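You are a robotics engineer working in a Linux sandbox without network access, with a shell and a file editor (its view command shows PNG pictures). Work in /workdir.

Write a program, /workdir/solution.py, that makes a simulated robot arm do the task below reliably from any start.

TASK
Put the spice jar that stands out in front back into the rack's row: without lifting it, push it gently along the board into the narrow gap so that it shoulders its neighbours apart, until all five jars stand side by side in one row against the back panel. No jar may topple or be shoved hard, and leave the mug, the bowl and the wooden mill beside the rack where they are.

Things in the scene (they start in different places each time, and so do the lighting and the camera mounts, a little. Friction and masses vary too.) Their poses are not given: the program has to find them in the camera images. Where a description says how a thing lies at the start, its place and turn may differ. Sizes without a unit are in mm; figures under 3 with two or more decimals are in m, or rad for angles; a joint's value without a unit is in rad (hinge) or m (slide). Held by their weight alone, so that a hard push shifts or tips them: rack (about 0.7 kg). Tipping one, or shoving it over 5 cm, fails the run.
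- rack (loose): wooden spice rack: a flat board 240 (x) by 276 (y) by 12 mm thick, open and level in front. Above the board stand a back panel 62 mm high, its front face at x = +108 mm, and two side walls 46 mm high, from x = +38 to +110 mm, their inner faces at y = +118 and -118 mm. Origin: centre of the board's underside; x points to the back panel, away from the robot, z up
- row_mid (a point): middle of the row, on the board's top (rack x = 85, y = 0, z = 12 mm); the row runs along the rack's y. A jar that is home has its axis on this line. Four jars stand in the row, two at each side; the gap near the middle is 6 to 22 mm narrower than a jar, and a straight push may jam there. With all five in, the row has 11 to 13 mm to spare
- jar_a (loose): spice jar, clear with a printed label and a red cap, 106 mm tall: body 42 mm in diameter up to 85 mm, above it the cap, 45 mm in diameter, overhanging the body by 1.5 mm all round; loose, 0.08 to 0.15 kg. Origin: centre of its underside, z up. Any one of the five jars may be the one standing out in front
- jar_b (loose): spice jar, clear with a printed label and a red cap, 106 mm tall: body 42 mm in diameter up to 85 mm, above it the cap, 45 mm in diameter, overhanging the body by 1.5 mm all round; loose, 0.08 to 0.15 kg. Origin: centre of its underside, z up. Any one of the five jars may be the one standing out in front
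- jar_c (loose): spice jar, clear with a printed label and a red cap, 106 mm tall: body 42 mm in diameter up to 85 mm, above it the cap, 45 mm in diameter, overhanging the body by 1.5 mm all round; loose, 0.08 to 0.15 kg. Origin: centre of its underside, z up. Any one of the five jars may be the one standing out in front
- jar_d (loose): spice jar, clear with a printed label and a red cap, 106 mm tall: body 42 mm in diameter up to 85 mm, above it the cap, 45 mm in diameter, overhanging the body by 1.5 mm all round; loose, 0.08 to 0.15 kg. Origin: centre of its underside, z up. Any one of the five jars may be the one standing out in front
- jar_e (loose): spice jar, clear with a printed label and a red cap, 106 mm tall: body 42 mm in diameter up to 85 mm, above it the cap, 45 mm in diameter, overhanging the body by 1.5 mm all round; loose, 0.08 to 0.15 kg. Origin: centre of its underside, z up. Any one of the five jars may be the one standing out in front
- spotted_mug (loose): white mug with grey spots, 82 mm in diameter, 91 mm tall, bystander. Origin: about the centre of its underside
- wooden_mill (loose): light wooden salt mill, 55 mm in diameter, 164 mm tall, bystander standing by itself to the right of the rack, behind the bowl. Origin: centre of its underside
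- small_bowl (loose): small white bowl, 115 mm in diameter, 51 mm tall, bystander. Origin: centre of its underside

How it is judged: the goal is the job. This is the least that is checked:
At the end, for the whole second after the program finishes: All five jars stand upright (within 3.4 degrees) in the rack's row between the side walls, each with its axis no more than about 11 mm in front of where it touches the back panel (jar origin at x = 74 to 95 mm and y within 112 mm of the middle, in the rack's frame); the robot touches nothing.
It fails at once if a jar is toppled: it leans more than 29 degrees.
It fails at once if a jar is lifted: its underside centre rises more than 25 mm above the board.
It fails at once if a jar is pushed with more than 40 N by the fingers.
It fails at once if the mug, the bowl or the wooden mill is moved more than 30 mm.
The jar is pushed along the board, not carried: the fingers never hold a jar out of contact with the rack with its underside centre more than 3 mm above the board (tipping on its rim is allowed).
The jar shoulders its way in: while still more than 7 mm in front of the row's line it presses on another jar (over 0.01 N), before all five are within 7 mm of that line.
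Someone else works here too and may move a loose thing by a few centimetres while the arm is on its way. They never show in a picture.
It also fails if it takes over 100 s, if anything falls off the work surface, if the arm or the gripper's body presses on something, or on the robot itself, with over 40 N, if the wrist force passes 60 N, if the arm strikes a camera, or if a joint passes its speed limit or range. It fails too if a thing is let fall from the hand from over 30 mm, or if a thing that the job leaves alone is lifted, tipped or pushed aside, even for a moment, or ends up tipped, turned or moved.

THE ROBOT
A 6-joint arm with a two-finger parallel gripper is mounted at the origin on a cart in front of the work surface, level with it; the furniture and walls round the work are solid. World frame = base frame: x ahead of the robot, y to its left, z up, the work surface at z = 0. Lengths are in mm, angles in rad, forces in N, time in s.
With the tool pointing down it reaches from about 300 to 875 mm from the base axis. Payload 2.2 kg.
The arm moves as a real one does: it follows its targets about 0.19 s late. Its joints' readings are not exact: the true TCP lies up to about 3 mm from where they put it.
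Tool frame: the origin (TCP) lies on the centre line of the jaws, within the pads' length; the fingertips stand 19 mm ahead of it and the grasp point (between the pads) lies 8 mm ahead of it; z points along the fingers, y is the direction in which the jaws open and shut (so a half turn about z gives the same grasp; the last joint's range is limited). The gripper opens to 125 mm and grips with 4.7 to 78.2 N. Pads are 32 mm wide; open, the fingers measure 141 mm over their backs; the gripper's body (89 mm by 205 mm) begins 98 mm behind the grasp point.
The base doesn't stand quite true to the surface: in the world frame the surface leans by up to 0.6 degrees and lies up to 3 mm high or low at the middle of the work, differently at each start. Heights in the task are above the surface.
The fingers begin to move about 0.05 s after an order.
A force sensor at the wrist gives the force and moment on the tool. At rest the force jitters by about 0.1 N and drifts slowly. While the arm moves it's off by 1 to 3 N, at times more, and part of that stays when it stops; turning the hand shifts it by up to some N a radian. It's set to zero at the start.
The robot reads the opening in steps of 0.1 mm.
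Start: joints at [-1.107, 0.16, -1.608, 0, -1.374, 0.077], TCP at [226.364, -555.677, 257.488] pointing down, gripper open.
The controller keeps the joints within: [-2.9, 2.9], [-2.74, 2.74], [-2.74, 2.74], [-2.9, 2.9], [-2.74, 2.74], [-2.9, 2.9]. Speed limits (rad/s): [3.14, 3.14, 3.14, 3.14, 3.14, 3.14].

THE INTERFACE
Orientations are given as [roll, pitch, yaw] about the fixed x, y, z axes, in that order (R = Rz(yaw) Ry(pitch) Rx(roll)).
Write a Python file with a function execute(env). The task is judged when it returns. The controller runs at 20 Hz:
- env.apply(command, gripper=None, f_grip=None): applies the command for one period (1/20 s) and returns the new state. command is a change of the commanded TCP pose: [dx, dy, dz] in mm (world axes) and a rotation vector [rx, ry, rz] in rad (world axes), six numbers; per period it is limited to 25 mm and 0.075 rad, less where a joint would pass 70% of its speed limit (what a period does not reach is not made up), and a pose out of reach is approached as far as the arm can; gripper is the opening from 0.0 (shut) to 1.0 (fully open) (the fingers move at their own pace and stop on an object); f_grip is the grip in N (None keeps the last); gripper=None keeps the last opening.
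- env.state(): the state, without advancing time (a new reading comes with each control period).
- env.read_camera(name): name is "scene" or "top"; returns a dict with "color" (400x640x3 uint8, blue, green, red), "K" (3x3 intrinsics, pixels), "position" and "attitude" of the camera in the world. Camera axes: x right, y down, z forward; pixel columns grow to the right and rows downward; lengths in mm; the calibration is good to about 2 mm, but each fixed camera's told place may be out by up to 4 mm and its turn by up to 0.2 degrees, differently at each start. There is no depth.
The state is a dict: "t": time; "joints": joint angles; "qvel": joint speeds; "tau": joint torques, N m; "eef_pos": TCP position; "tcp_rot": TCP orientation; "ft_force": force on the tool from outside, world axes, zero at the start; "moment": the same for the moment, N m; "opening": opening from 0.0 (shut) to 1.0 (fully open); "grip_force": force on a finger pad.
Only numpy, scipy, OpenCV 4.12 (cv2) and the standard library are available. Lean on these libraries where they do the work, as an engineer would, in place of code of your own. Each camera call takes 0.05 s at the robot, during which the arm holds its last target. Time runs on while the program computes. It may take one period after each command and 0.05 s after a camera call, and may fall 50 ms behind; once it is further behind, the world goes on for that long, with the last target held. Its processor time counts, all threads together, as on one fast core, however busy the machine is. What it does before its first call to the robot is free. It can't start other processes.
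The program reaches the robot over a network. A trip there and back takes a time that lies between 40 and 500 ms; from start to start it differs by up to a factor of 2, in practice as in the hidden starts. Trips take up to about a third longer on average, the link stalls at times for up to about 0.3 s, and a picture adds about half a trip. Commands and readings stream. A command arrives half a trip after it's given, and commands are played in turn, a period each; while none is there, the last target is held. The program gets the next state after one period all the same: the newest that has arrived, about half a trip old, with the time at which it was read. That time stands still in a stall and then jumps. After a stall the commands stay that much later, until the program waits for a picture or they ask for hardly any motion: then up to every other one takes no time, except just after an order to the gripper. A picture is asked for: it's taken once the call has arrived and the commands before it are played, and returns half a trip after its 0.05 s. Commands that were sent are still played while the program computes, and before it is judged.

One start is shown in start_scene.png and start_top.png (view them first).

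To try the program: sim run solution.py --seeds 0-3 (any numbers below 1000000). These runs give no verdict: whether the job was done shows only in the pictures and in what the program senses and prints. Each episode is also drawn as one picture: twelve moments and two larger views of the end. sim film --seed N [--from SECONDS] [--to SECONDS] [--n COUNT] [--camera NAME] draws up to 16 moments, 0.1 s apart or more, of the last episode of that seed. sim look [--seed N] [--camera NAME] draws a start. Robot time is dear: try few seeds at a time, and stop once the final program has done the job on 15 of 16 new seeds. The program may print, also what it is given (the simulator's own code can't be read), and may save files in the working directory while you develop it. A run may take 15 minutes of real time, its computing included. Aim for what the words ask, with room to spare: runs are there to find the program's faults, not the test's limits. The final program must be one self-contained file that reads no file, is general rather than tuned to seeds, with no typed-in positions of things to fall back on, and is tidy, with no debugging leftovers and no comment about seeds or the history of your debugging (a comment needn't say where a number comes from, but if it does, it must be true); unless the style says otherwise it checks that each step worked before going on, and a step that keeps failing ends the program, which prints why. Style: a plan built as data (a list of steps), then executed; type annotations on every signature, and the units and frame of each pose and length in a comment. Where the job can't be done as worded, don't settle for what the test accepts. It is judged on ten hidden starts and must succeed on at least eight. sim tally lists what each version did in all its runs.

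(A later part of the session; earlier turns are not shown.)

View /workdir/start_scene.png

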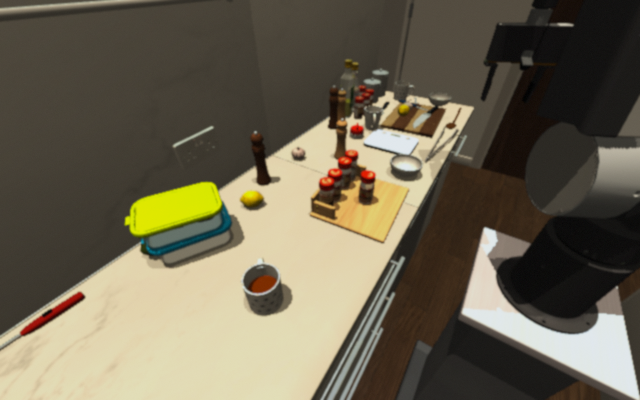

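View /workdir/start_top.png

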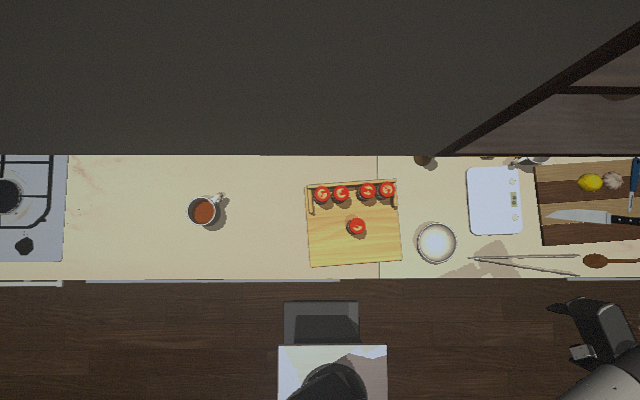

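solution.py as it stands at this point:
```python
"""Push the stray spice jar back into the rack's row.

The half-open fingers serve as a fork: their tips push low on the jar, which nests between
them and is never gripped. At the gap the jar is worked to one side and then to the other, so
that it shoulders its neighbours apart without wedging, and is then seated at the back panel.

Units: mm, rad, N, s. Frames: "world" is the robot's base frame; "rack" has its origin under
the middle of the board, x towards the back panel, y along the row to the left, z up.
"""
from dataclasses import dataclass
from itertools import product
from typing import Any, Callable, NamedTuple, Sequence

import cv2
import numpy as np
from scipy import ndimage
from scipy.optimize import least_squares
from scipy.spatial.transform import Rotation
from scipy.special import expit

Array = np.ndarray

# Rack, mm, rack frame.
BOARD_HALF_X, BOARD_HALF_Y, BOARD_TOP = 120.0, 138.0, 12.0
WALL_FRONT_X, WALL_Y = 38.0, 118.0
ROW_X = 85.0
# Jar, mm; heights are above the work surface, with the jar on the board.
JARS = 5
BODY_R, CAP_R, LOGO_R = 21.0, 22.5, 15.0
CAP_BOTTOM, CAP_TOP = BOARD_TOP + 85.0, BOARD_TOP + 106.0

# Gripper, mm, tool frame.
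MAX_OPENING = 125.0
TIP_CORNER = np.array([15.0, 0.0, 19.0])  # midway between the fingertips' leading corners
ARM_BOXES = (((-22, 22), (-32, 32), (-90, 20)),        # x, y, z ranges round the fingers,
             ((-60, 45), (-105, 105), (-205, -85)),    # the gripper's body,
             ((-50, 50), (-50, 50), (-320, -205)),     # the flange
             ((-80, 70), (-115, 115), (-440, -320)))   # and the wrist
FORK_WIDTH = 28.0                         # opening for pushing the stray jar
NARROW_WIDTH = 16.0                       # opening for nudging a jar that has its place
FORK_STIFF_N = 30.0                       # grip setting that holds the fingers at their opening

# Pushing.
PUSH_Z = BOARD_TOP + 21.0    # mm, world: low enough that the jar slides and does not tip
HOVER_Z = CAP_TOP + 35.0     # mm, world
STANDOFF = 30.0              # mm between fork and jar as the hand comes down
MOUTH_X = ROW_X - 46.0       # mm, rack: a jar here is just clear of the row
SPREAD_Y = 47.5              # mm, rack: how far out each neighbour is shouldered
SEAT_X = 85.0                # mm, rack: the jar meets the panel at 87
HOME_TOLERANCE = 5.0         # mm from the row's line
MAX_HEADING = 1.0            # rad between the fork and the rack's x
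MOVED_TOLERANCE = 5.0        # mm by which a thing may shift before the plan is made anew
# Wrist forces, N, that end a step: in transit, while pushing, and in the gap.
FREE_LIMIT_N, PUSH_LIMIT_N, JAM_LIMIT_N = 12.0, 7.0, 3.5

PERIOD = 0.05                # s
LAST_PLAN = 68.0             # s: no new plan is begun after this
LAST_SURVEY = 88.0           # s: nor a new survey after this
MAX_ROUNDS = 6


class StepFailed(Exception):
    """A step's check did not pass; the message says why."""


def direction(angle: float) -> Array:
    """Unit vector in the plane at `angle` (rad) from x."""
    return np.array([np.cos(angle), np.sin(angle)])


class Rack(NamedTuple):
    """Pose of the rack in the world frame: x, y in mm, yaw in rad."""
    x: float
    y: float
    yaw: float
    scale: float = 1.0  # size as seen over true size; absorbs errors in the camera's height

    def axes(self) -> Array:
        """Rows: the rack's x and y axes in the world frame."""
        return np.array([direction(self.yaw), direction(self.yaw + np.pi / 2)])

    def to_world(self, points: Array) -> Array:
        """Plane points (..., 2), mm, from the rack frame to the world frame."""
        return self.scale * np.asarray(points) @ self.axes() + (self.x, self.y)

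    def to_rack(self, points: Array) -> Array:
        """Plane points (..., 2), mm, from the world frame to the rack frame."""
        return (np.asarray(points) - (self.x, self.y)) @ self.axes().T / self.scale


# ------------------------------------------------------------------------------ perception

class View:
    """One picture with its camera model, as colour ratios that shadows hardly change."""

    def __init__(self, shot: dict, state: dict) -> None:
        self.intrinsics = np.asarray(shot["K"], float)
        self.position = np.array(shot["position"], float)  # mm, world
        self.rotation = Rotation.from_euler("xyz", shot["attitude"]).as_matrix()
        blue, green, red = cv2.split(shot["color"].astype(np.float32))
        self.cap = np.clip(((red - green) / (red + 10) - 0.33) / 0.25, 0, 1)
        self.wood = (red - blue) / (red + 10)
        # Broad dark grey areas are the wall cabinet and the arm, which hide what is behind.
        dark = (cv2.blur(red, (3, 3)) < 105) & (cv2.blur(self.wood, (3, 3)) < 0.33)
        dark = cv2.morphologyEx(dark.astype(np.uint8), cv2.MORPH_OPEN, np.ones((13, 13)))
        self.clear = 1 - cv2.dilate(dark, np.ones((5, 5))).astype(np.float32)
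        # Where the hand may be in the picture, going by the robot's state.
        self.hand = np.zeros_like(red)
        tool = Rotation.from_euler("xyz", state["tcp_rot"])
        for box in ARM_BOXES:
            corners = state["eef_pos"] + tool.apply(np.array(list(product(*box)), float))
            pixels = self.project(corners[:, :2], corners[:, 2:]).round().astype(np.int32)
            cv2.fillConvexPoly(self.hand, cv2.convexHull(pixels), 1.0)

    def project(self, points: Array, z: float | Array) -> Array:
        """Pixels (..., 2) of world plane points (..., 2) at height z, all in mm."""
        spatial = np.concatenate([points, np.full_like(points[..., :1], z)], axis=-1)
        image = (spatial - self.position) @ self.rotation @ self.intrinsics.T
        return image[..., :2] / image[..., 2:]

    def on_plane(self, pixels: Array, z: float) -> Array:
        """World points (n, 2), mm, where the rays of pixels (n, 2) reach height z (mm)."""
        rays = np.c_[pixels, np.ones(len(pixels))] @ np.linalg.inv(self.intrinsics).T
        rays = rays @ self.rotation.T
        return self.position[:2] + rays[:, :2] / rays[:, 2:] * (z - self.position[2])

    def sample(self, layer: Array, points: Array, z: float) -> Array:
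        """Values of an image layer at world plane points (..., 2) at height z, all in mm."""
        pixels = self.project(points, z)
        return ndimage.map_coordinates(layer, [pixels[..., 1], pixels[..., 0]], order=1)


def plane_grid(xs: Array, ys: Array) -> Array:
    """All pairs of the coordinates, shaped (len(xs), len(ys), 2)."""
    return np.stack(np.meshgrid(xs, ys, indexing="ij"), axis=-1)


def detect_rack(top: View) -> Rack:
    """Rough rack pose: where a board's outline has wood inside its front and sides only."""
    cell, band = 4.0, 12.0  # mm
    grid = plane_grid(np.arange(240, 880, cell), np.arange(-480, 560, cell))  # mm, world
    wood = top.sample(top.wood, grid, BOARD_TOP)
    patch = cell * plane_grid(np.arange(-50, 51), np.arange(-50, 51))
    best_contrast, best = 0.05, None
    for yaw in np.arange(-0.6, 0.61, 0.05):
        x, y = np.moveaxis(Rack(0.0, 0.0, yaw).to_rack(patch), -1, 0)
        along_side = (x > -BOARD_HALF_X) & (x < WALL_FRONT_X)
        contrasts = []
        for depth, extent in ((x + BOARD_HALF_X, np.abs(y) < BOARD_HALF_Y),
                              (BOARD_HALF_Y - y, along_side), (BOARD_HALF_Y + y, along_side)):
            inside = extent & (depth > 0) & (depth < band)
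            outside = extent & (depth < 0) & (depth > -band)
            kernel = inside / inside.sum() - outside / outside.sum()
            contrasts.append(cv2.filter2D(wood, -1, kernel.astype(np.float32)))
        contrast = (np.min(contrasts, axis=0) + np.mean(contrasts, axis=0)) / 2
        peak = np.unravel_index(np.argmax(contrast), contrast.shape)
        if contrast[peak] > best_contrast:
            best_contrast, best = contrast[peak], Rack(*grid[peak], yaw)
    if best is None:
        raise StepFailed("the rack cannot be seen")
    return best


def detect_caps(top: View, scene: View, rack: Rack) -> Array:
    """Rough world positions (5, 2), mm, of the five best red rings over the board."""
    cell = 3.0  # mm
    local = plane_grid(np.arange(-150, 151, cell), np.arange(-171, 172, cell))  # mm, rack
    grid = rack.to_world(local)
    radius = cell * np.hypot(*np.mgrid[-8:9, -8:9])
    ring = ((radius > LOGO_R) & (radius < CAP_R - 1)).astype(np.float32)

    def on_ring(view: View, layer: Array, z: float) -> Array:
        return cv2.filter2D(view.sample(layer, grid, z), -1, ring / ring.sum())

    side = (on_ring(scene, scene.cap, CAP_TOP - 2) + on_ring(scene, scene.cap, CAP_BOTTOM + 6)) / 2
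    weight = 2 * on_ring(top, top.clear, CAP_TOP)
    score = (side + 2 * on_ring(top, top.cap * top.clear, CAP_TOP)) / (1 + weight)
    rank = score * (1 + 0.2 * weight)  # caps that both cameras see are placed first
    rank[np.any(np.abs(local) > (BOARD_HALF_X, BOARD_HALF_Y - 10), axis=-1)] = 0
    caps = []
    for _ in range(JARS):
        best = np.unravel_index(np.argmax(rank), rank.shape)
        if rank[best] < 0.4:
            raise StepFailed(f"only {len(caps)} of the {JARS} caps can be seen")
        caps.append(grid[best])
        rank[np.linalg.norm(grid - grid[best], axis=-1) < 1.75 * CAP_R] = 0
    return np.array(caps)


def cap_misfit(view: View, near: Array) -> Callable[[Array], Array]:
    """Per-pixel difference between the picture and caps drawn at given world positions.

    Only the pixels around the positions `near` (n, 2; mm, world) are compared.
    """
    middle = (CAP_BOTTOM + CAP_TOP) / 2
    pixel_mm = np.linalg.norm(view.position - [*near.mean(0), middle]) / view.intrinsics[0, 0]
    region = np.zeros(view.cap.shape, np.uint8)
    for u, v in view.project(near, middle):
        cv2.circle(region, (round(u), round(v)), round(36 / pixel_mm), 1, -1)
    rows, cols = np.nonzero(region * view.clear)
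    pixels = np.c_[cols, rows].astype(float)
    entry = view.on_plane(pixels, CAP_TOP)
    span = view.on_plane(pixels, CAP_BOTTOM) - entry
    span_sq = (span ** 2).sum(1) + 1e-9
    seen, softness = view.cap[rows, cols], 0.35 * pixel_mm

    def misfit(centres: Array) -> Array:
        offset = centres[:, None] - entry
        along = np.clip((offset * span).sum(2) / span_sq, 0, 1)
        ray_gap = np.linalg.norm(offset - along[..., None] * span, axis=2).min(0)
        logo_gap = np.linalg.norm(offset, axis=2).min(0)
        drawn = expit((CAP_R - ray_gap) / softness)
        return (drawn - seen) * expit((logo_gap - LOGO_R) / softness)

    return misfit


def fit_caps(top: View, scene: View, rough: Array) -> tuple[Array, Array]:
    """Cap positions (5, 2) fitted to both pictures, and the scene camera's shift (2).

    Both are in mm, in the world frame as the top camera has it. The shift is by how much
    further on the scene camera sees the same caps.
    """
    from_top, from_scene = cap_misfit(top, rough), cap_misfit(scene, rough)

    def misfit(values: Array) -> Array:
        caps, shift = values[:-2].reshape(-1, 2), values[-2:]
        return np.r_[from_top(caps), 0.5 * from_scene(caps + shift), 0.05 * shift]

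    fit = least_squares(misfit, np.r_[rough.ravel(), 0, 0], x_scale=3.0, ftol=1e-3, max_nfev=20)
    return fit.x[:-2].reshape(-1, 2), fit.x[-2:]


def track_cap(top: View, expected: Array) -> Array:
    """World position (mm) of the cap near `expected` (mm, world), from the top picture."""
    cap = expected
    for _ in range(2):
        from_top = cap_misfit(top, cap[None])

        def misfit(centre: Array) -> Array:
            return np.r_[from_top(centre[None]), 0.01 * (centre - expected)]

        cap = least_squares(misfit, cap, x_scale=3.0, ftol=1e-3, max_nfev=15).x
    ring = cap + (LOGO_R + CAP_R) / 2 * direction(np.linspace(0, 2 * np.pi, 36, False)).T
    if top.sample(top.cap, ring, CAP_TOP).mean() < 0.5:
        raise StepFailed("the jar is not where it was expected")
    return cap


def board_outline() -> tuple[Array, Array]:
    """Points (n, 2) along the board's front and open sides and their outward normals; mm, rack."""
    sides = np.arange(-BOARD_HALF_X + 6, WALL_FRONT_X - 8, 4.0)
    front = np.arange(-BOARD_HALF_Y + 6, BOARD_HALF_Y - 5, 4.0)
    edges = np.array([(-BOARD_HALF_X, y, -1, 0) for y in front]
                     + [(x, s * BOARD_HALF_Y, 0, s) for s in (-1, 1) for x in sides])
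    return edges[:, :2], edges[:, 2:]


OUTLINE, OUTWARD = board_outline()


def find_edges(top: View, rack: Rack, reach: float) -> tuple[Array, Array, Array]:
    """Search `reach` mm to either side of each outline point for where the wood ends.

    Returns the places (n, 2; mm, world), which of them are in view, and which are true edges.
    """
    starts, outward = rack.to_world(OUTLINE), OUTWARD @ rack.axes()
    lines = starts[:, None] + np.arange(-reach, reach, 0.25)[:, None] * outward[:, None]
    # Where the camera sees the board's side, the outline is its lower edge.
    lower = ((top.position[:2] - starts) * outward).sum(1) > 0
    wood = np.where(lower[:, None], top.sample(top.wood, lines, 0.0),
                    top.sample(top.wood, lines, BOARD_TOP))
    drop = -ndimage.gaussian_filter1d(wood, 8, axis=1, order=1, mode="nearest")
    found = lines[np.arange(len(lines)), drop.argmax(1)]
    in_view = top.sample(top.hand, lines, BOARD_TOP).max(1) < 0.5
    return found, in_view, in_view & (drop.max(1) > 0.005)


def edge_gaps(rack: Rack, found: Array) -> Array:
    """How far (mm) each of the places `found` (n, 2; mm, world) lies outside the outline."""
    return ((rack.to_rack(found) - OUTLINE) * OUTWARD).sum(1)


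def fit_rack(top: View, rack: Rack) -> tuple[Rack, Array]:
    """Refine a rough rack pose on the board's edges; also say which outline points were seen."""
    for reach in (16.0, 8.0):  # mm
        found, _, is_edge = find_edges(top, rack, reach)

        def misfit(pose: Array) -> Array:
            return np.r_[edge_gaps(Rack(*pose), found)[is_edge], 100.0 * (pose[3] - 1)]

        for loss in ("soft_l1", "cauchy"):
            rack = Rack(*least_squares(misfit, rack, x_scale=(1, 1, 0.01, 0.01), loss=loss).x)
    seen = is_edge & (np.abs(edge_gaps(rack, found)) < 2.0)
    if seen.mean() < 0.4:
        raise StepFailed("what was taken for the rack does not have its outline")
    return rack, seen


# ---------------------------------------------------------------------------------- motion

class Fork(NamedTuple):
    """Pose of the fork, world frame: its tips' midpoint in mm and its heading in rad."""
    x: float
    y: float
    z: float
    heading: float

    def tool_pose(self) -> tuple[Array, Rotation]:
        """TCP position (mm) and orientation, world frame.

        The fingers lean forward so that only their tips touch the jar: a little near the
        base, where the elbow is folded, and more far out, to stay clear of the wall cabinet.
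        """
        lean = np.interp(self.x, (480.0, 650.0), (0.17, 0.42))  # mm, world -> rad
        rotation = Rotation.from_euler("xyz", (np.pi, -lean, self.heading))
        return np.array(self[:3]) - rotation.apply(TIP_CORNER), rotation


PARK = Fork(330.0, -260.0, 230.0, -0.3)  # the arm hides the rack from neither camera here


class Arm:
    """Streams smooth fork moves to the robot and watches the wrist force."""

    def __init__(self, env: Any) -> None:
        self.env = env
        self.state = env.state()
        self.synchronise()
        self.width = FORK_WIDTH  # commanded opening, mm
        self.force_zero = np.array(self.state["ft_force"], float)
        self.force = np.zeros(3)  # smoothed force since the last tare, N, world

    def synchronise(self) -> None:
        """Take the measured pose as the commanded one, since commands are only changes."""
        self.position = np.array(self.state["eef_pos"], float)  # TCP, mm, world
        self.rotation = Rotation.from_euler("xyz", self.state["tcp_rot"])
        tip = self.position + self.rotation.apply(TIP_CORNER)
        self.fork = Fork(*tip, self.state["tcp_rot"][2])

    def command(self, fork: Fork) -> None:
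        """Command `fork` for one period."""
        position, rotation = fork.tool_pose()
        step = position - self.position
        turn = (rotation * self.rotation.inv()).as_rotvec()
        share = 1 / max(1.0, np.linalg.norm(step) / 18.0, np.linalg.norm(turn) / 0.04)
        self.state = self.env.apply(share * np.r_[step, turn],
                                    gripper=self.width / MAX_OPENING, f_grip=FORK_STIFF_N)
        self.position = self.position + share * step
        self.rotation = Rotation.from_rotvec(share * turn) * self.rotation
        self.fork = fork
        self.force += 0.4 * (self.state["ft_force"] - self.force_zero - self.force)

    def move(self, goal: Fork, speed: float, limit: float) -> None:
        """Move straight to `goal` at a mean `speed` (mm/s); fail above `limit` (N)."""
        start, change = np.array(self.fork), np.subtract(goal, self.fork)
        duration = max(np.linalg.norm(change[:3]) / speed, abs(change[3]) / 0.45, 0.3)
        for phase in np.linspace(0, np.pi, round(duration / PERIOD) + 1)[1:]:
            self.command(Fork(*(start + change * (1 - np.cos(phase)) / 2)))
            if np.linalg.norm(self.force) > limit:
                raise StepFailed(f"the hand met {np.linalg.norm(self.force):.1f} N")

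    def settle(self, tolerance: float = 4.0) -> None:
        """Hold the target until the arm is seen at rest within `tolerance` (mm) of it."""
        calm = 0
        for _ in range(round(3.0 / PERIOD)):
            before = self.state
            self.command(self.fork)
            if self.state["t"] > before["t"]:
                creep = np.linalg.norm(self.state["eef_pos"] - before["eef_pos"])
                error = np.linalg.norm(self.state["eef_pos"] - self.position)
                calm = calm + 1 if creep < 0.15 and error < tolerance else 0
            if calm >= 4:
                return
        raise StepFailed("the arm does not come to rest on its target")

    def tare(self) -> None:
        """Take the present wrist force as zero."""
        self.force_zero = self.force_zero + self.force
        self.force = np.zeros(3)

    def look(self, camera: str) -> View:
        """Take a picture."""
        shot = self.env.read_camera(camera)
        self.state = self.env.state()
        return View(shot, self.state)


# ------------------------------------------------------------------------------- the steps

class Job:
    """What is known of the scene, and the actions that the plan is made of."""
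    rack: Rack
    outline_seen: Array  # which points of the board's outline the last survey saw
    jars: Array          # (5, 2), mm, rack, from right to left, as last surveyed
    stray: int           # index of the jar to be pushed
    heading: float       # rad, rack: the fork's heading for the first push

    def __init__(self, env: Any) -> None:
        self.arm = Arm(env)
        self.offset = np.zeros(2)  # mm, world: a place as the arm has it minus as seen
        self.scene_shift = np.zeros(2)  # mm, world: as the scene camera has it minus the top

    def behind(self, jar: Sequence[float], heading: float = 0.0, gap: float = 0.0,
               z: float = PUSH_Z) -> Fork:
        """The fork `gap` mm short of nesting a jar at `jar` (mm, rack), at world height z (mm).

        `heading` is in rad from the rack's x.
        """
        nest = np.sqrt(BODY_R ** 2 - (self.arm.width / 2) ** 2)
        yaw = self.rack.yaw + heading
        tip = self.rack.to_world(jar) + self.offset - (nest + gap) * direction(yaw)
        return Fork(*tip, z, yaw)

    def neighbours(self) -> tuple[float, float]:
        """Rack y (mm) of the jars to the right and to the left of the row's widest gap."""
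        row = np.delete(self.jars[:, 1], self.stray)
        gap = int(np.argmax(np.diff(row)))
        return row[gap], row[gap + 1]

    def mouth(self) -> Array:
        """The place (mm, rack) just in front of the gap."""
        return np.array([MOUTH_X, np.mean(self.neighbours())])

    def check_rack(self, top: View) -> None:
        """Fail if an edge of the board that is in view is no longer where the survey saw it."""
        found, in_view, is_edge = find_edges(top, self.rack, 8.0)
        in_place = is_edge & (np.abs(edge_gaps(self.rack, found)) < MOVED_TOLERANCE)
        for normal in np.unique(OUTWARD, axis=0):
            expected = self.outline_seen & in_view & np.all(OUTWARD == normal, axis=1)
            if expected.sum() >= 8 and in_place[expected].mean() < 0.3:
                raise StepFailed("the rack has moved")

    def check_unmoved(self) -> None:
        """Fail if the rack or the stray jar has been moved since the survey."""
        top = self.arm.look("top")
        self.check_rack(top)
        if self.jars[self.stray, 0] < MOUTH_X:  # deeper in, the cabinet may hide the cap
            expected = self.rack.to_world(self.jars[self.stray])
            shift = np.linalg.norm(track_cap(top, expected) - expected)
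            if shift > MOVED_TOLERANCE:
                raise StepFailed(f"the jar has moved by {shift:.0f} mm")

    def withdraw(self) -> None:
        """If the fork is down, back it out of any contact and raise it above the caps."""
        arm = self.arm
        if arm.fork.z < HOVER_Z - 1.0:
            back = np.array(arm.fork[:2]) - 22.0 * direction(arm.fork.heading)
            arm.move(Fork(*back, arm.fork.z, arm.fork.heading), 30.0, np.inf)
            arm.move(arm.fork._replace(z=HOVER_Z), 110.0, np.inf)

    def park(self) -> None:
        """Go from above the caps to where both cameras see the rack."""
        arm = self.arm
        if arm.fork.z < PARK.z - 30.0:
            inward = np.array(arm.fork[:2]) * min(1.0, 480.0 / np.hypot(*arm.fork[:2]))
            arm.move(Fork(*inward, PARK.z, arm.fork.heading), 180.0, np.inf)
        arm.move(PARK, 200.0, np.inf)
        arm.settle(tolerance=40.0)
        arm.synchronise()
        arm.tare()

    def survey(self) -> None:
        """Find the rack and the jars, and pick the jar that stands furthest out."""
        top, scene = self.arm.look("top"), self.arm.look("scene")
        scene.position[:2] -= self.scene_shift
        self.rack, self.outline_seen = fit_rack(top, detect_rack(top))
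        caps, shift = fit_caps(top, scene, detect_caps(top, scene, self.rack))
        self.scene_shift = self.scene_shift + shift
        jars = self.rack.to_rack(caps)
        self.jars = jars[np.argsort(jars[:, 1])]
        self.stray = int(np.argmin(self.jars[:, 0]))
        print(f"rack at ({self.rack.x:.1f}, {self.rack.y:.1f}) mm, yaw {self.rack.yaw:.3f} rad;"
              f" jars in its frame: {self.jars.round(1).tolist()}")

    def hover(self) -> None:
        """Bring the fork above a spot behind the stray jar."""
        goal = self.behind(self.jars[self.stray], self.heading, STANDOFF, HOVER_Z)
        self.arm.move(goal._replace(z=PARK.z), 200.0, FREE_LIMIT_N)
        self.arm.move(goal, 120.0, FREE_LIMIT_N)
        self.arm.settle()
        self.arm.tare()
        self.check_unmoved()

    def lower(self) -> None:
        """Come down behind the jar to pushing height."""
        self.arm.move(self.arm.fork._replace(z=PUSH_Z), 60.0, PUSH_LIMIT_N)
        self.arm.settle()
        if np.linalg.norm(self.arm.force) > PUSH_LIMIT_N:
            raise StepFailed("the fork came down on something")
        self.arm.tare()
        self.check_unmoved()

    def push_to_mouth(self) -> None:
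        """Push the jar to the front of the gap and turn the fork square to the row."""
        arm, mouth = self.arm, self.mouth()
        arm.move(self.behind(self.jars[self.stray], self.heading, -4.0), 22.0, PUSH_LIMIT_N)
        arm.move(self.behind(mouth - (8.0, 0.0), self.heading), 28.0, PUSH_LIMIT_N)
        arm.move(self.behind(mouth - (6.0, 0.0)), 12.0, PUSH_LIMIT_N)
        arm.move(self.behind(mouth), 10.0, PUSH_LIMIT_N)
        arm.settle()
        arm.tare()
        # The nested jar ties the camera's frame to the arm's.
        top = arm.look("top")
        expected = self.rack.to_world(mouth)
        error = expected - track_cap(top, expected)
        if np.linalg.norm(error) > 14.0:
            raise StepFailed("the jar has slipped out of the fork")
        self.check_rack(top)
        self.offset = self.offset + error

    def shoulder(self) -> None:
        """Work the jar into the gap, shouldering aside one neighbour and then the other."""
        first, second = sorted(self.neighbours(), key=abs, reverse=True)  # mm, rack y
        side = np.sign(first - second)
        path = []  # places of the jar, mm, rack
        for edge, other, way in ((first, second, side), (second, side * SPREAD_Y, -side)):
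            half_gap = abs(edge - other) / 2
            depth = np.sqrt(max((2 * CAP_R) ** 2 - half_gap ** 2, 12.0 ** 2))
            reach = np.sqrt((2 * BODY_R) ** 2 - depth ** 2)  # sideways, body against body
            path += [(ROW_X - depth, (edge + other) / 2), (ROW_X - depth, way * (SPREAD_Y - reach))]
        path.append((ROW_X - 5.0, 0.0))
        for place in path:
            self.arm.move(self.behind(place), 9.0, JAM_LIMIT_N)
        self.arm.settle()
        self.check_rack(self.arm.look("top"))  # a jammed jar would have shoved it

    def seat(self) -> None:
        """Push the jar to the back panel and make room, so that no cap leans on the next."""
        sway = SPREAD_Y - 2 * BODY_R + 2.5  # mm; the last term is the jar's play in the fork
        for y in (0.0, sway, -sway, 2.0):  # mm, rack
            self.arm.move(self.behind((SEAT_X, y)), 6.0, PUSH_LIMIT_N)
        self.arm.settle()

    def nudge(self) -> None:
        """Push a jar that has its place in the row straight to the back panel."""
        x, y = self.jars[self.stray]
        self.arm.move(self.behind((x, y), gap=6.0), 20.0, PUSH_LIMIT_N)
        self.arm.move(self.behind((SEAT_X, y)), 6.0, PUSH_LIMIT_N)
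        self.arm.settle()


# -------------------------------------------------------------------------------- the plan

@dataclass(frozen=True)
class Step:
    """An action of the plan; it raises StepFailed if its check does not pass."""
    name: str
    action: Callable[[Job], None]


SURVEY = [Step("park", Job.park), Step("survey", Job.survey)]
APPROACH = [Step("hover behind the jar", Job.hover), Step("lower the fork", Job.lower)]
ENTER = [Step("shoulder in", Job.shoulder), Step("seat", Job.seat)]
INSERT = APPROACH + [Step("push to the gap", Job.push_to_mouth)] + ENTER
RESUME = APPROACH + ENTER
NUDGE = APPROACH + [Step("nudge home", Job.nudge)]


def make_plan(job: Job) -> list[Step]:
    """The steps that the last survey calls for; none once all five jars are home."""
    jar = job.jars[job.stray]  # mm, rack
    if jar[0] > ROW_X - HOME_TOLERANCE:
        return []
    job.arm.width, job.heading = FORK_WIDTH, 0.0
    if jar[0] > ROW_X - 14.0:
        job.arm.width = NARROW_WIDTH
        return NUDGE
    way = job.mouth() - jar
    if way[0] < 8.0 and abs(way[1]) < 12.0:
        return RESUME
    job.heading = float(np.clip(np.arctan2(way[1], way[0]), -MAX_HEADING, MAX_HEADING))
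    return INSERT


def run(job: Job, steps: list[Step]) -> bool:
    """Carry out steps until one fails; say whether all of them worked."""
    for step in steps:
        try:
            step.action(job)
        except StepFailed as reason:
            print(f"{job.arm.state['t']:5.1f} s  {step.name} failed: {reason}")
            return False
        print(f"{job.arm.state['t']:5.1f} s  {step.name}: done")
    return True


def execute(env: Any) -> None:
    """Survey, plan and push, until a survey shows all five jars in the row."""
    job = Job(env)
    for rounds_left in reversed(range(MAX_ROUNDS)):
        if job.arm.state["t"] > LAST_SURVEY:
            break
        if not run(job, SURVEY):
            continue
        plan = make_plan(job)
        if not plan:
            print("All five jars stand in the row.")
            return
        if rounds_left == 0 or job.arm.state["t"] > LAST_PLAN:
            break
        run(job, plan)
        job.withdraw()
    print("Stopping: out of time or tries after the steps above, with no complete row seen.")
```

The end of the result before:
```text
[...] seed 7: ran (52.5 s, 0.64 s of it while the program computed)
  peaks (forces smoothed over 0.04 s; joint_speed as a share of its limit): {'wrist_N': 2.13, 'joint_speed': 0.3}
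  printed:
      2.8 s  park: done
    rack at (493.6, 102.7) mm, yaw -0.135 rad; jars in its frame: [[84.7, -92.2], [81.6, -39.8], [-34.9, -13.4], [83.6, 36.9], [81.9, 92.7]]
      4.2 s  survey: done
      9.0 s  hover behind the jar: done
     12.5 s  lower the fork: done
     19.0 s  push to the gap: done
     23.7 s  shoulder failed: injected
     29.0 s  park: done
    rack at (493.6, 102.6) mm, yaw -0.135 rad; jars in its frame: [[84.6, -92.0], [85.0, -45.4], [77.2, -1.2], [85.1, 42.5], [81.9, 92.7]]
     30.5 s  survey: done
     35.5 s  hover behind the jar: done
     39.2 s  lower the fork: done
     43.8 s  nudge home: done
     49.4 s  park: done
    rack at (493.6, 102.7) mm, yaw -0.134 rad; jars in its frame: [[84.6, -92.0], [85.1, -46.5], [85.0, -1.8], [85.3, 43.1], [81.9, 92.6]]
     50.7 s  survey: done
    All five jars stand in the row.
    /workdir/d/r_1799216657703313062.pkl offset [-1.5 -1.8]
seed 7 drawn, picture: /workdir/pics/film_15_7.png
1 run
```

```bash
cd /workdir; sed -i 's/((-80, 70), (-115, 115), (-440, -320)))   #/((-110, 70), (-130, 130), (-450, -320)))  #/; s/expected.sum() >= 8 /expected.sum() >= 10 /' solution.py; sim run solution.py --seeds 100-105 | grep -v ': done'
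```

```text
seed 100: ran (44.53 s, 0.42 s of it while the program computed)
  peaks (forces smoothed over 0.04 s; joint_speed as a share of its limit): {'wrist_N': 3.81, 'joint_speed': 0.4}
  printed:
    rack at (583.1, -11.4) mm, yaw -0.228 rad; jars in its frame: [[87.1, -92.4], [85.8, -37.7], [-3.9, 29.6], [87.5, 36.0], [89.2, 93.6]]
    rack at (583.1, -11.4) mm, yaw -0.228 rad; jars in its frame: [[87.2, -92.1], [87.9, -45.7], [88.1, 1.0], [89.7, 46.8], [89.3, 93.3]]
    All five jars stand in the row.
seed 101: ran (48.68 s, 0.38 s of it while the program computed)
  peaks (forces smoothed over 0.04 s; joint_speed as a share of its limit): {'wrist_N': 1.7, 'joint_speed': 0.45}
  printed:
    rack at (535.5, 49.3) mm, yaw 0.044 rad; jars in its frame: [[82.2, -91.8], [82.0, -41.5], [83.9, 36.9], [81.0, 94.9], [-48.4, 104.8]]
    rack at (535.5, 49.3) mm, yaw 0.044 rad; jars in its frame: [[81.8, -95.2], [85.4, -51.5], [85.1, -0.5], [85.5, 50.0], [81.0, 94.7]]
    All five jars stand in the row.
seed 102: ran (49.87 s, 0.37 s of it while the program computed)
  peaks (forces smoothed over 0.04 s; joint_speed as a share of its limit): {'wrist_N': 3.67, 'joint_speed': 0.41}
  printed:
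    rack at (590.4, 141.5) mm, yaw -0.101 rad; jars in its frame: [[87.4, -94.4], [-79.5, -53.6], [86.7, -38.3], [87.5, 36.3], [86.5, 92.3]]
    rack at (590.9, 141.4) mm, yaw -0.102 rad; jars in its frame: [[87.2, -94.2], [88.1, -49.6], [88.3, 0.6], [88.7, 48.8], [86.5, 93.1]]
    All five jars stand in the row.
seed 103: ran (48.52 s, 0.48 s of it while the program computed)
  peaks (forces smoothed over 0.04 s; joint_speed as a share of its limit): {'wrist_N': 3.76, 'joint_speed': 0.39}
  printed:
    rack at (569.7, 103.6) mm, yaw 0.180 rad; jars in its frame: [[82.9, -94.5], [-62.9, -64.7], [83.0, -34.7], [83.6, 37.6], [84.4, 90.5]]
    rack at (569.8, 103.7) mm, yaw 0.181 rad; jars in its frame: [[83.0, -95.5], [85.8, -51.8], [85.9, 0.1], [85.4, 49.3], [84.1, 93.2]]
    All five jars stand in the row.
seed 104: ran (48.21 s, 0.41 s of it while the program computed)
  peaks (forces smoothed over 0.04 s; joint_speed as a share of its limit): {'wrist_N': 2.33, 'joint_speed': 0.3}
  printed:
    rack at (544.4, 111.4) mm, yaw -0.187 rad; jars in its frame: [[84.1, -93.4], [85.3, -35.7], [-45.9, 0.6], [85.0, 41.0], [83.9, 93.4]]
    rack at (544.4, 111.4) mm, yaw -0.187 rad; jars in its frame: [[84.2, -93.1], [87.0, -48.9], [87.3, -3.1], [87.8, 48.3], [84.0, 92.9]]
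    All five jars stand in the row.
seed 105: ran (42.98 s, 0.48 s of it while the program computed)
  peaks (forces smoothed over 0.04 s; joint_speed as a share of its limit): {'wrist_N': 2.0, 'joint_speed': 0.3}
  printed:
    rack at (511.1, 60.3) mm, yaw 0.001 rad; jars in its frame: [[83.0, -92.1], [82.2, -40.7], [-36.0, 6.7], [83.8, 36.0], [82.9, 90.7]]
    rack at (511.0, 60.4) mm, yaw 0.001 rad; jars in its frame: [[83.0, -94.0], [86.4, -50.9], [86.7, -2.5], [85.8, 48.5], [82.6, 93.0]]
    All five jars stand in the row.
seed 100 drawn, picture: /workdir/pics/film_21_100.png
seed 101 drawn, picture: /workdir/pics/film_21_101.png
seed 102 drawn, picture: /workdir/pics/film_21_102.png
seed 103 drawn, picture: /workdir/pics/film_21_103.png
seed 104 drawn, picture: /workdir/pics/film_21_104.png
seed 105 drawn, picture: /workdir/pics/film_21_105.png
6 run
```

View /workdir/pics/film_21_101.png

View /workdir/pics/film_21_102.png

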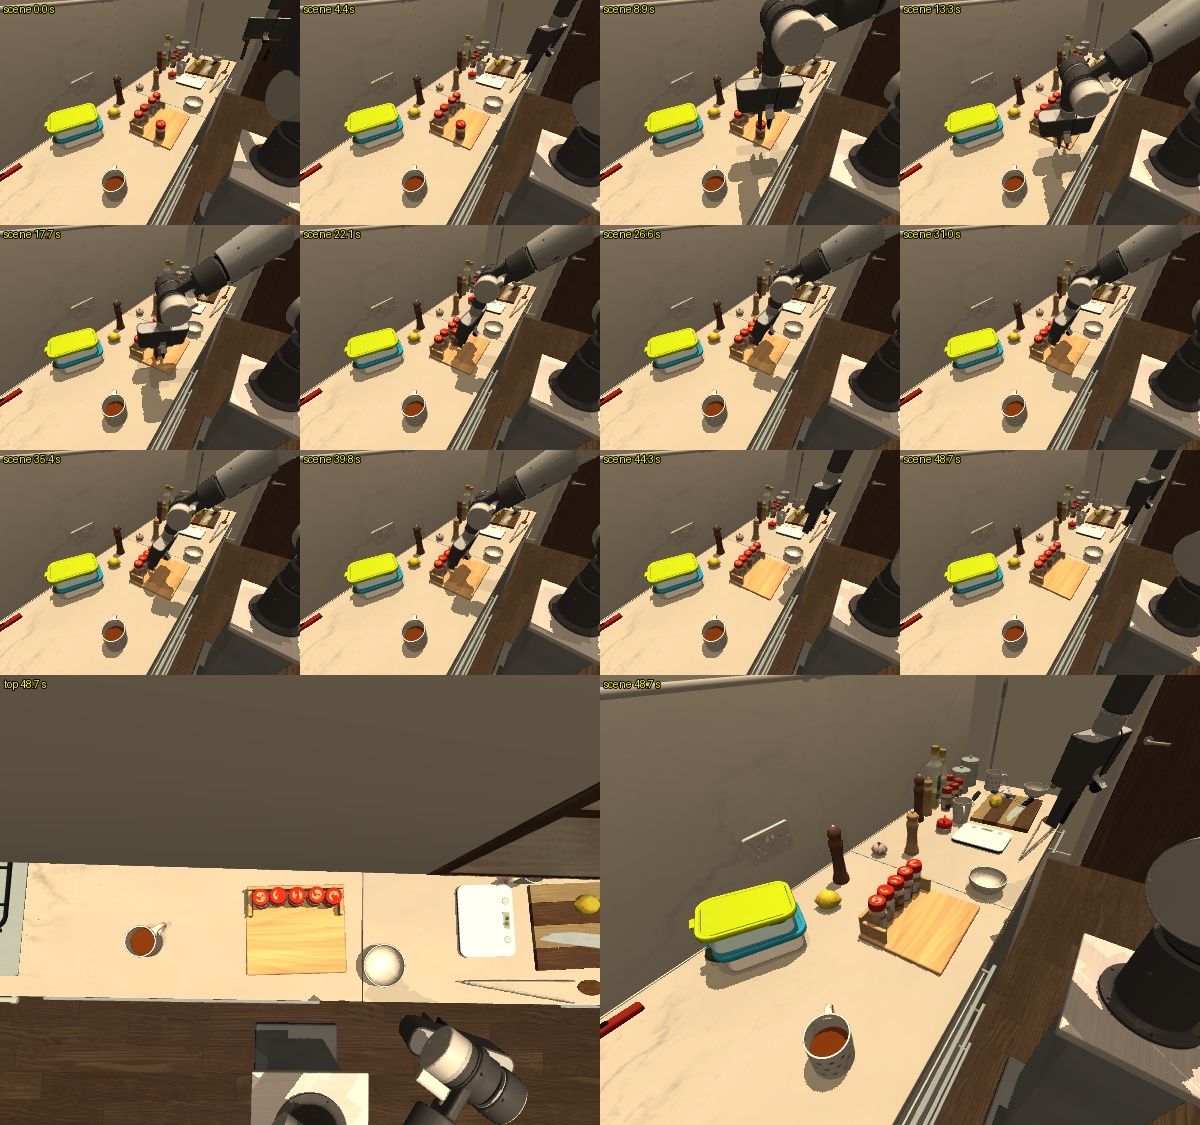

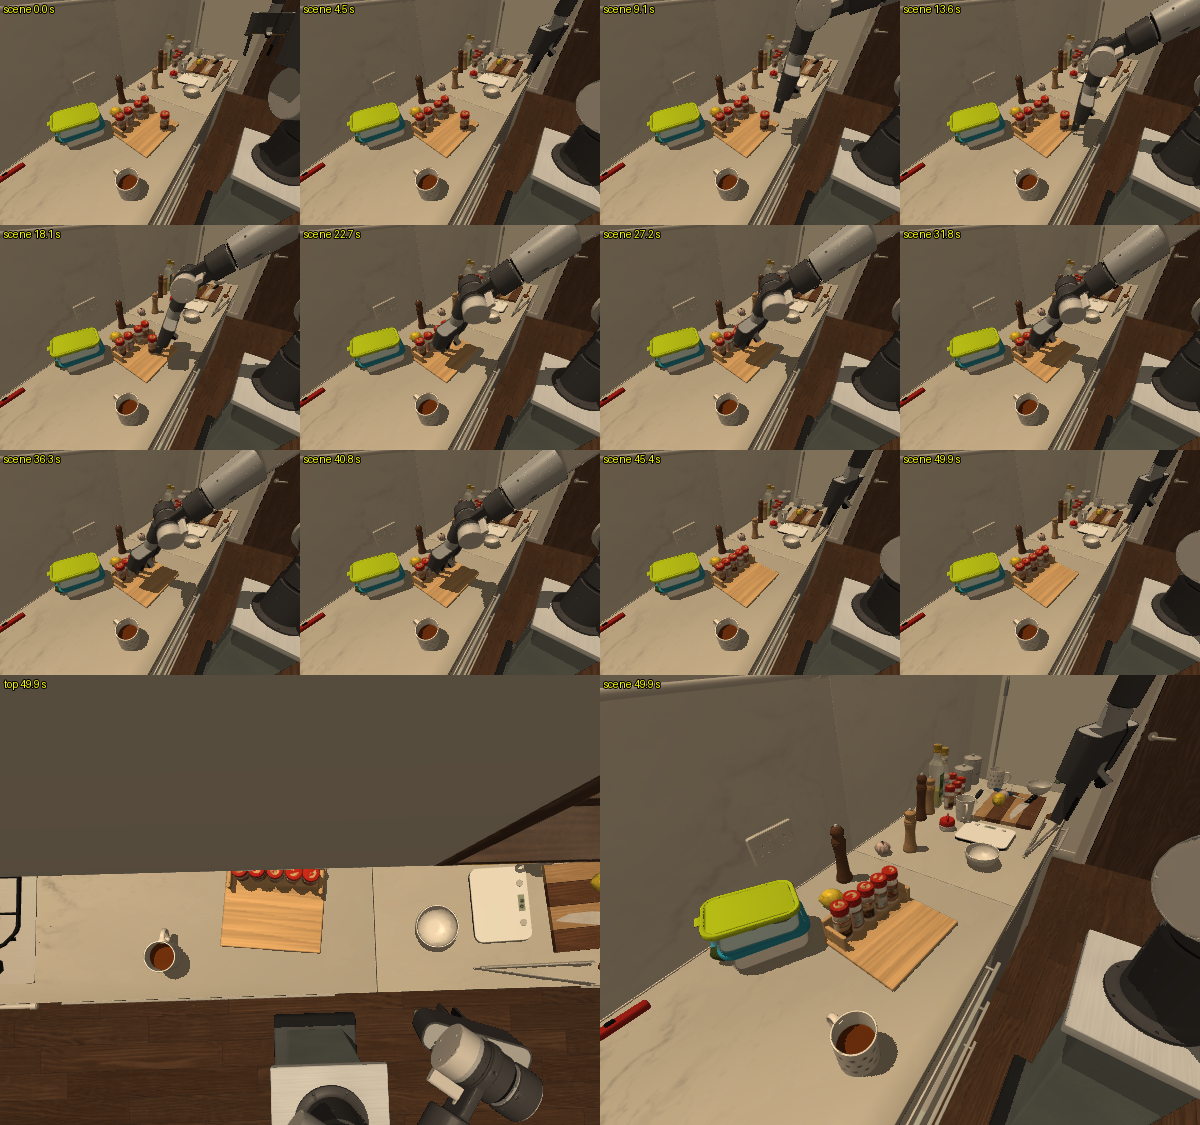

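```bash
cd /workdir; cat > t6.py <<'E'
import pickle,glob,cv2,numpy as np,solution as S
ims=[]
for f in sorted(glob.glob('d/r_*.pkl')):
    log,pics=pickle.load(open(f,'rb'))
    if not pics or '0931' in f: continue
    st=log[50][0];t=S.View(pics[0][2],st);s=S.View(pics[1][2],st);r,_=S.fit_rack(t,S.detect_rack(t))
    g=S.plane_grid(np.arange(350,-200,-1.5),np.arange(380,-480,-1.5));px=s.project(r.to_world(g),0.).astype(np.float32)
    im=cv2.remap(pics[1][2]['color'],px[...,0],px[...,1],cv2.INTER_LINEAR)
    P=lambda x,y:(int((380-y)/1.5),int((350-x)/1.5))
    cv2.rectangle(im,P(120,138),P(-120,-138),(255,0,0));cv2.rectangle(im,P(60,220),P(-160,-220),(0,0,255));ims.append(im)
ims=(ims+ims)[:9]
cv2.imwrite('v0.png',np.vstack([np.hstack(ims[i:i+3]) for i in (0,3,6)]))
E
python3 t6.py
```

View /workdir/v0.png

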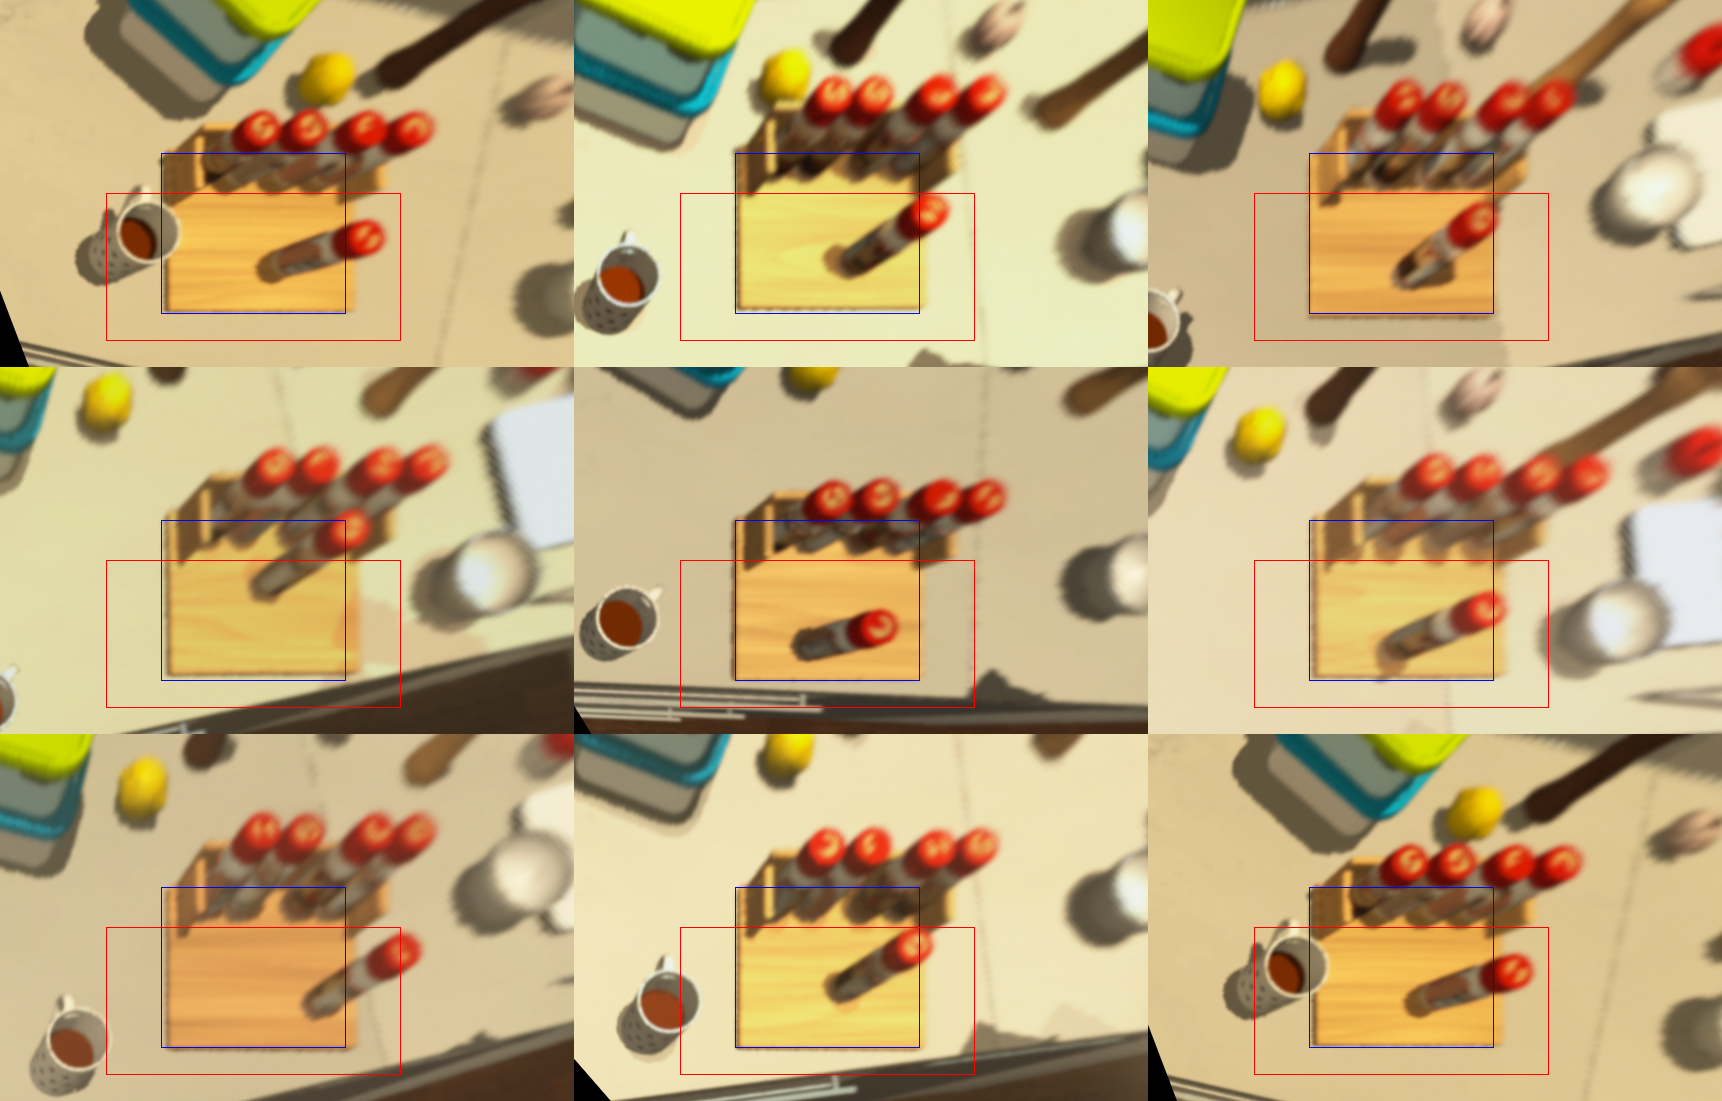

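```bash
cd /workdir; python3 - <<'E'
s=open('solution.py').read()
def rep(a,b):
    global s
    assert s.count(a)==1,a
    s=s.replace(a,b)
rep("MOVED_TOLERANCE = 5.0 ","SIDE_LIMIT = 160.0           # mm, rack y: the fingers stay within it, clear of mug and bowl\nMOVED_TOLERANCE = 5.0 ")
rep("FORK_STIFF_N = 30.0 ","FINGER_THICKNESS = 8.0\nFORK_LENGTH = 58.0                        # from a nested jar's axis to the fingers' rear edge\nFORK_STIFF_N = 30.0 ")
rep('''    def check_rack(''','''    def bearing(self, jar: Array) -> float:
        """Direction (rad, rack) from a jar at `jar` (mm, rack) to the mouth."""
        way = self.mouth() - jar
        return float(np.arctan2(way[1], way[0]))

    def safe_heading(self, jar: Array, gap: float) -> float:
        """The heading (rad, rack) nearest the bearing that keeps the fingers by the board.

        The jar is at `jar` (mm, rack) and the fork `gap` mm short of nesting it.
        """
        room = SIDE_LIMIT - abs(jar[1]) - FORK_WIDTH / 2 - FINGER_THICKNESS
        limit = min(MAX_HEADING, np.arcsin(np.clip(room / (FORK_LENGTH + gap), 0, 1)))
        return float(np.clip(self.bearing(jar), -limit, limit))

    def check_rack(''')
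rep('''        arm, mouth = self.arm, self.mouth()
        arm.move(self.behind(self.jars[self.stray], self.heading, -4.0), 22.0, PUSH_LIMIT_N)
        arm.move(self.behind(mouth - (8.0, 0.0), self.heading), 28.0, PUSH_LIMIT_N)
''','''        arm, jar, mouth = self.arm, self.jars[self.stray], self.mouth()
        first_leg = min(25.0, np.linalg.norm(mouth - jar) / 2)  # mm
        bend = jar + first_leg * direction((self.heading + self.bearing(jar)) / 2)  # mm, rack
        heading = self.safe_heading(bend, 0.0)
        arm.move(self.behind(jar, self.heading, -4.0), 22.0, PUSH_LIMIT_N)
        arm.move(self.behind(bend, heading), 22.0, PUSH_LIMIT_N)
        arm.move(self.behind(mouth - (8.0, 0.0), heading), 28.0, PUSH_LIMIT_N)
''')
rep("float(np.clip(np.arctan2(way[1], way[0]), -MAX_HEADING, MAX_HEADING))","job.safe_heading(jar, STANDOFF)")
rep("the fork's heading for the first push","the fork's heading as it comes down")
open('solution.py','w').write(s)
E
sim run solution.py --seeds 101 | grep -v ': done';  sim run solution.py --seeds 200-207 | grep -v ': done'
```

```text
seed 101: ran (49.14 s, 0.5 s of it while the program computed)
  peaks (forces smoothed over 0.04 s; joint_speed as a share of its limit): {'wrist_N': 1.84, 'joint_speed': 0.33}
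  printed:
    rack at (535.5, 49.3) mm, yaw 0.044 rad; jars in its frame: [[82.2, -91.8], [82.0, -41.5], [83.9, 36.9], [81.0, 94.9], [-48.4, 104.8]]
    rack at (535.5, 49.3) mm, yaw 0.044 rad; jars in its frame: [[82.1, -91.9], [83.3, -43.0], [84.9, 2.3], [85.3, 48.6], [81.0, 94.6]]
    All five jars stand in the row.
seed 101 drawn, picture: /workdir/pics/film_22_101.png
1 run
seed 200: ran (48.82 s, 0.39 s of it while the program computed)
  peaks (forces smoothed over 0.04 s; joint_speed as a share of its limit): {'wrist_N': 5.61, 'joint_speed': 0.28}
  printed:
    rack at (597.6, 50.5) mm, yaw -0.161 rad; jars in its frame: [[82.9, -91.9], [82.2, -34.7], [-38.2, 12.1], [82.1, 38.1], [85.2, 93.5]]
    rack at (597.9, 50.4) mm, yaw -0.161 rad; jars in its frame: [[82.7, -93.5], [86.2, -50.2], [86.8, 1.6], [86.3, 50.6], [85.0, 93.7]]
    All five jars stand in the row.
seed 201: ran (46.78 s, 0.35 s of it while the program computed)
  peaks (forces smoothed over 0.04 s; joint_speed as a share of its limit): {'wrist_N': 1.94, 'joint_speed': 0.37}
  printed:
    rack at (556.2, -42.8) mm, yaw 0.046 rad; jars in its frame: [[81.8, -94.4], [-66.2, -53.9], [79.9, -32.6], [85.1, 40.8], [84.5, 90.6]]
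    rack at (556.2, -42.7) mm, yaw 0.046 rad; jars in its frame: [[81.7, -93.9], [83.2, -51.1], [86.4, -2.5], [86.5, 49.5], [84.2, 93.2]]
    All five jars stand in the row.
seed 202: ran (44.68 s, 0.42 s of it while the program computed)
  peaks (forces smoothed over 0.04 s; joint_speed as a share of its limit): {'wrist_N': 2.24, 'joint_speed': 0.35}
  printed:
    rack at (581.4, 14.4) mm, yaw 0.095 rad; jars in its frame: [[83.4, -93.3], [84.8, -40.6], [-67.7, 20.3], [83.3, 41.4], [83.7, 91.7]]
    rack at (581.4, 14.4) mm, yaw 0.096 rad; jars in its frame: [[83.4, -94.7], [87.0, -51.5], [87.2, -0.8], [86.6, 50.4], [83.5, 94.8]]
    All five jars stand in the row.
seed 203: ran (51.07 s, 0.41 s of it while the program computed)
  peaks (forces smoothed over 0.04 s; joint_speed as a share of its limit): {'wrist_N': 4.96, 'joint_speed': 0.41}
  printed:
    rack at (578.8, 91.2) mm, yaw -0.133 rad; jars in its frame: [[84.4, -94.3], [85.5, -35.3], [85.0, 41.4], [-40.4, 73.5], [83.6, 94.4]]
    rack at (579.0, 91.1) mm, yaw -0.133 rad; jars in its frame: [[84.4, -94.2], [87.4, -47.8], [87.3, -1.4], [86.5, 49.8], [83.5, 94.2]]
    All five jars stand in the row.
seed 204: ran (48.67 s, 0.38 s of it while the program computed)
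  peaks (forces smoothed over 0.04 s; joint_speed as a share of its limit): {'wrist_N': 2.15, 'joint_speed': 0.35}
  printed:
    rack at (526.1, 1.6) mm, yaw -0.138 rad; jars in its frame: [[83.4, -93.9], [-75.1, -69.1], [81.7, -41.2], [85.4, 39.8], [81.5, 90.5]]
    rack at (526.1, 1.6) mm, yaw -0.138 rad; jars in its frame: [[83.3, -93.6], [85.0, -49.5], [86.7, -2.3], [86.2, 48.9], [81.3, 92.7]]
    All five jars stand in the row.
seed 205: ran (44.89 s, 0.46 s of it while the program computed)
  peaks (forces smoothed over 0.04 s; joint_speed as a share of its limit): {'wrist_N': 1.75, 'joint_speed': 0.33}
  printed:
    rack at (600.2, -21.1) mm, yaw -0.154 rad; jars in its frame: [[82.9, -93.7], [83.4, -35.9], [-67.0, -11.8], [83.2, 41.7], [83.1, 90.6]]
    rack at (600.3, -21.1) mm, yaw -0.154 rad; jars in its frame: [[82.9, -93.5], [86.2, -47.8], [87.4, -2.2], [86.5, 51.0], [83.0, 93.9]]
    All five jars stand in the row.
seed 206: ran (49.17 s, 0.42 s of it while the program computed)
  peaks (forces smoothed over 0.04 s; joint_speed as a share of its limit): {'wrist_N': 1.88, 'joint_speed': 0.46}
  printed:
    rack at (599.0, 65.3) mm, yaw -0.088 rad; jars in its frame: [[86.8, -92.6], [-67.6, -90.2], [87.1, -42.1], [85.7, 41.4], [86.9, 91.1]]
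    rack at (599.1, 65.3) mm, yaw -0.088 rad; jars in its frame: [[86.6, -93.8], [88.5, -50.3], [88.5, -2.0], [87.3, 49.4], [87.0, 94.0]]
    All five jars stand in the row.
seed 207: ran (44.04 s, 0.38 s of it while the program computed)
  peaks (forces smoothed over 0.04 s; joint_speed as a share of its limit): {'wrist_N': 2.37, 'joint_speed': 0.34}
  printed:
    rack at (508.4, -83.8) mm, yaw 0.041 rad; jars in its frame: [[82.2, -91.7], [84.6, -38.3], [85.2, 42.0], [-80.6, 49.8], [85.3, 92.2]]
    rack at (508.4, -83.8) mm, yaw 0.041 rad; jars in its frame: [[82.3, -93.3], [86.5, -49.7], [87.4, -2.7], [87.2, 48.1], [85.3, 92.6]]
    All five jars stand in the row.
seed 200 drawn, picture: /workdir/pics/film_30_200.png
seed 201 drawn, picture: /workdir/pics/film_30_201.png
seed 202 drawn, picture: /workdir/pics/film_30_202.png
seed 203 drawn, picture: /workdir/pics/film_30_203.png
seed 204 drawn, picture: /workdir/pics/film_30_204.png
seed 205 drawn, picture: /workdir/pics/film_30_205.png
seed 206 drawn, picture: /workdir/pics/film_30_206.png
seed 207 drawn, picture: /workdir/pics/film_30_207.png
8 run
```

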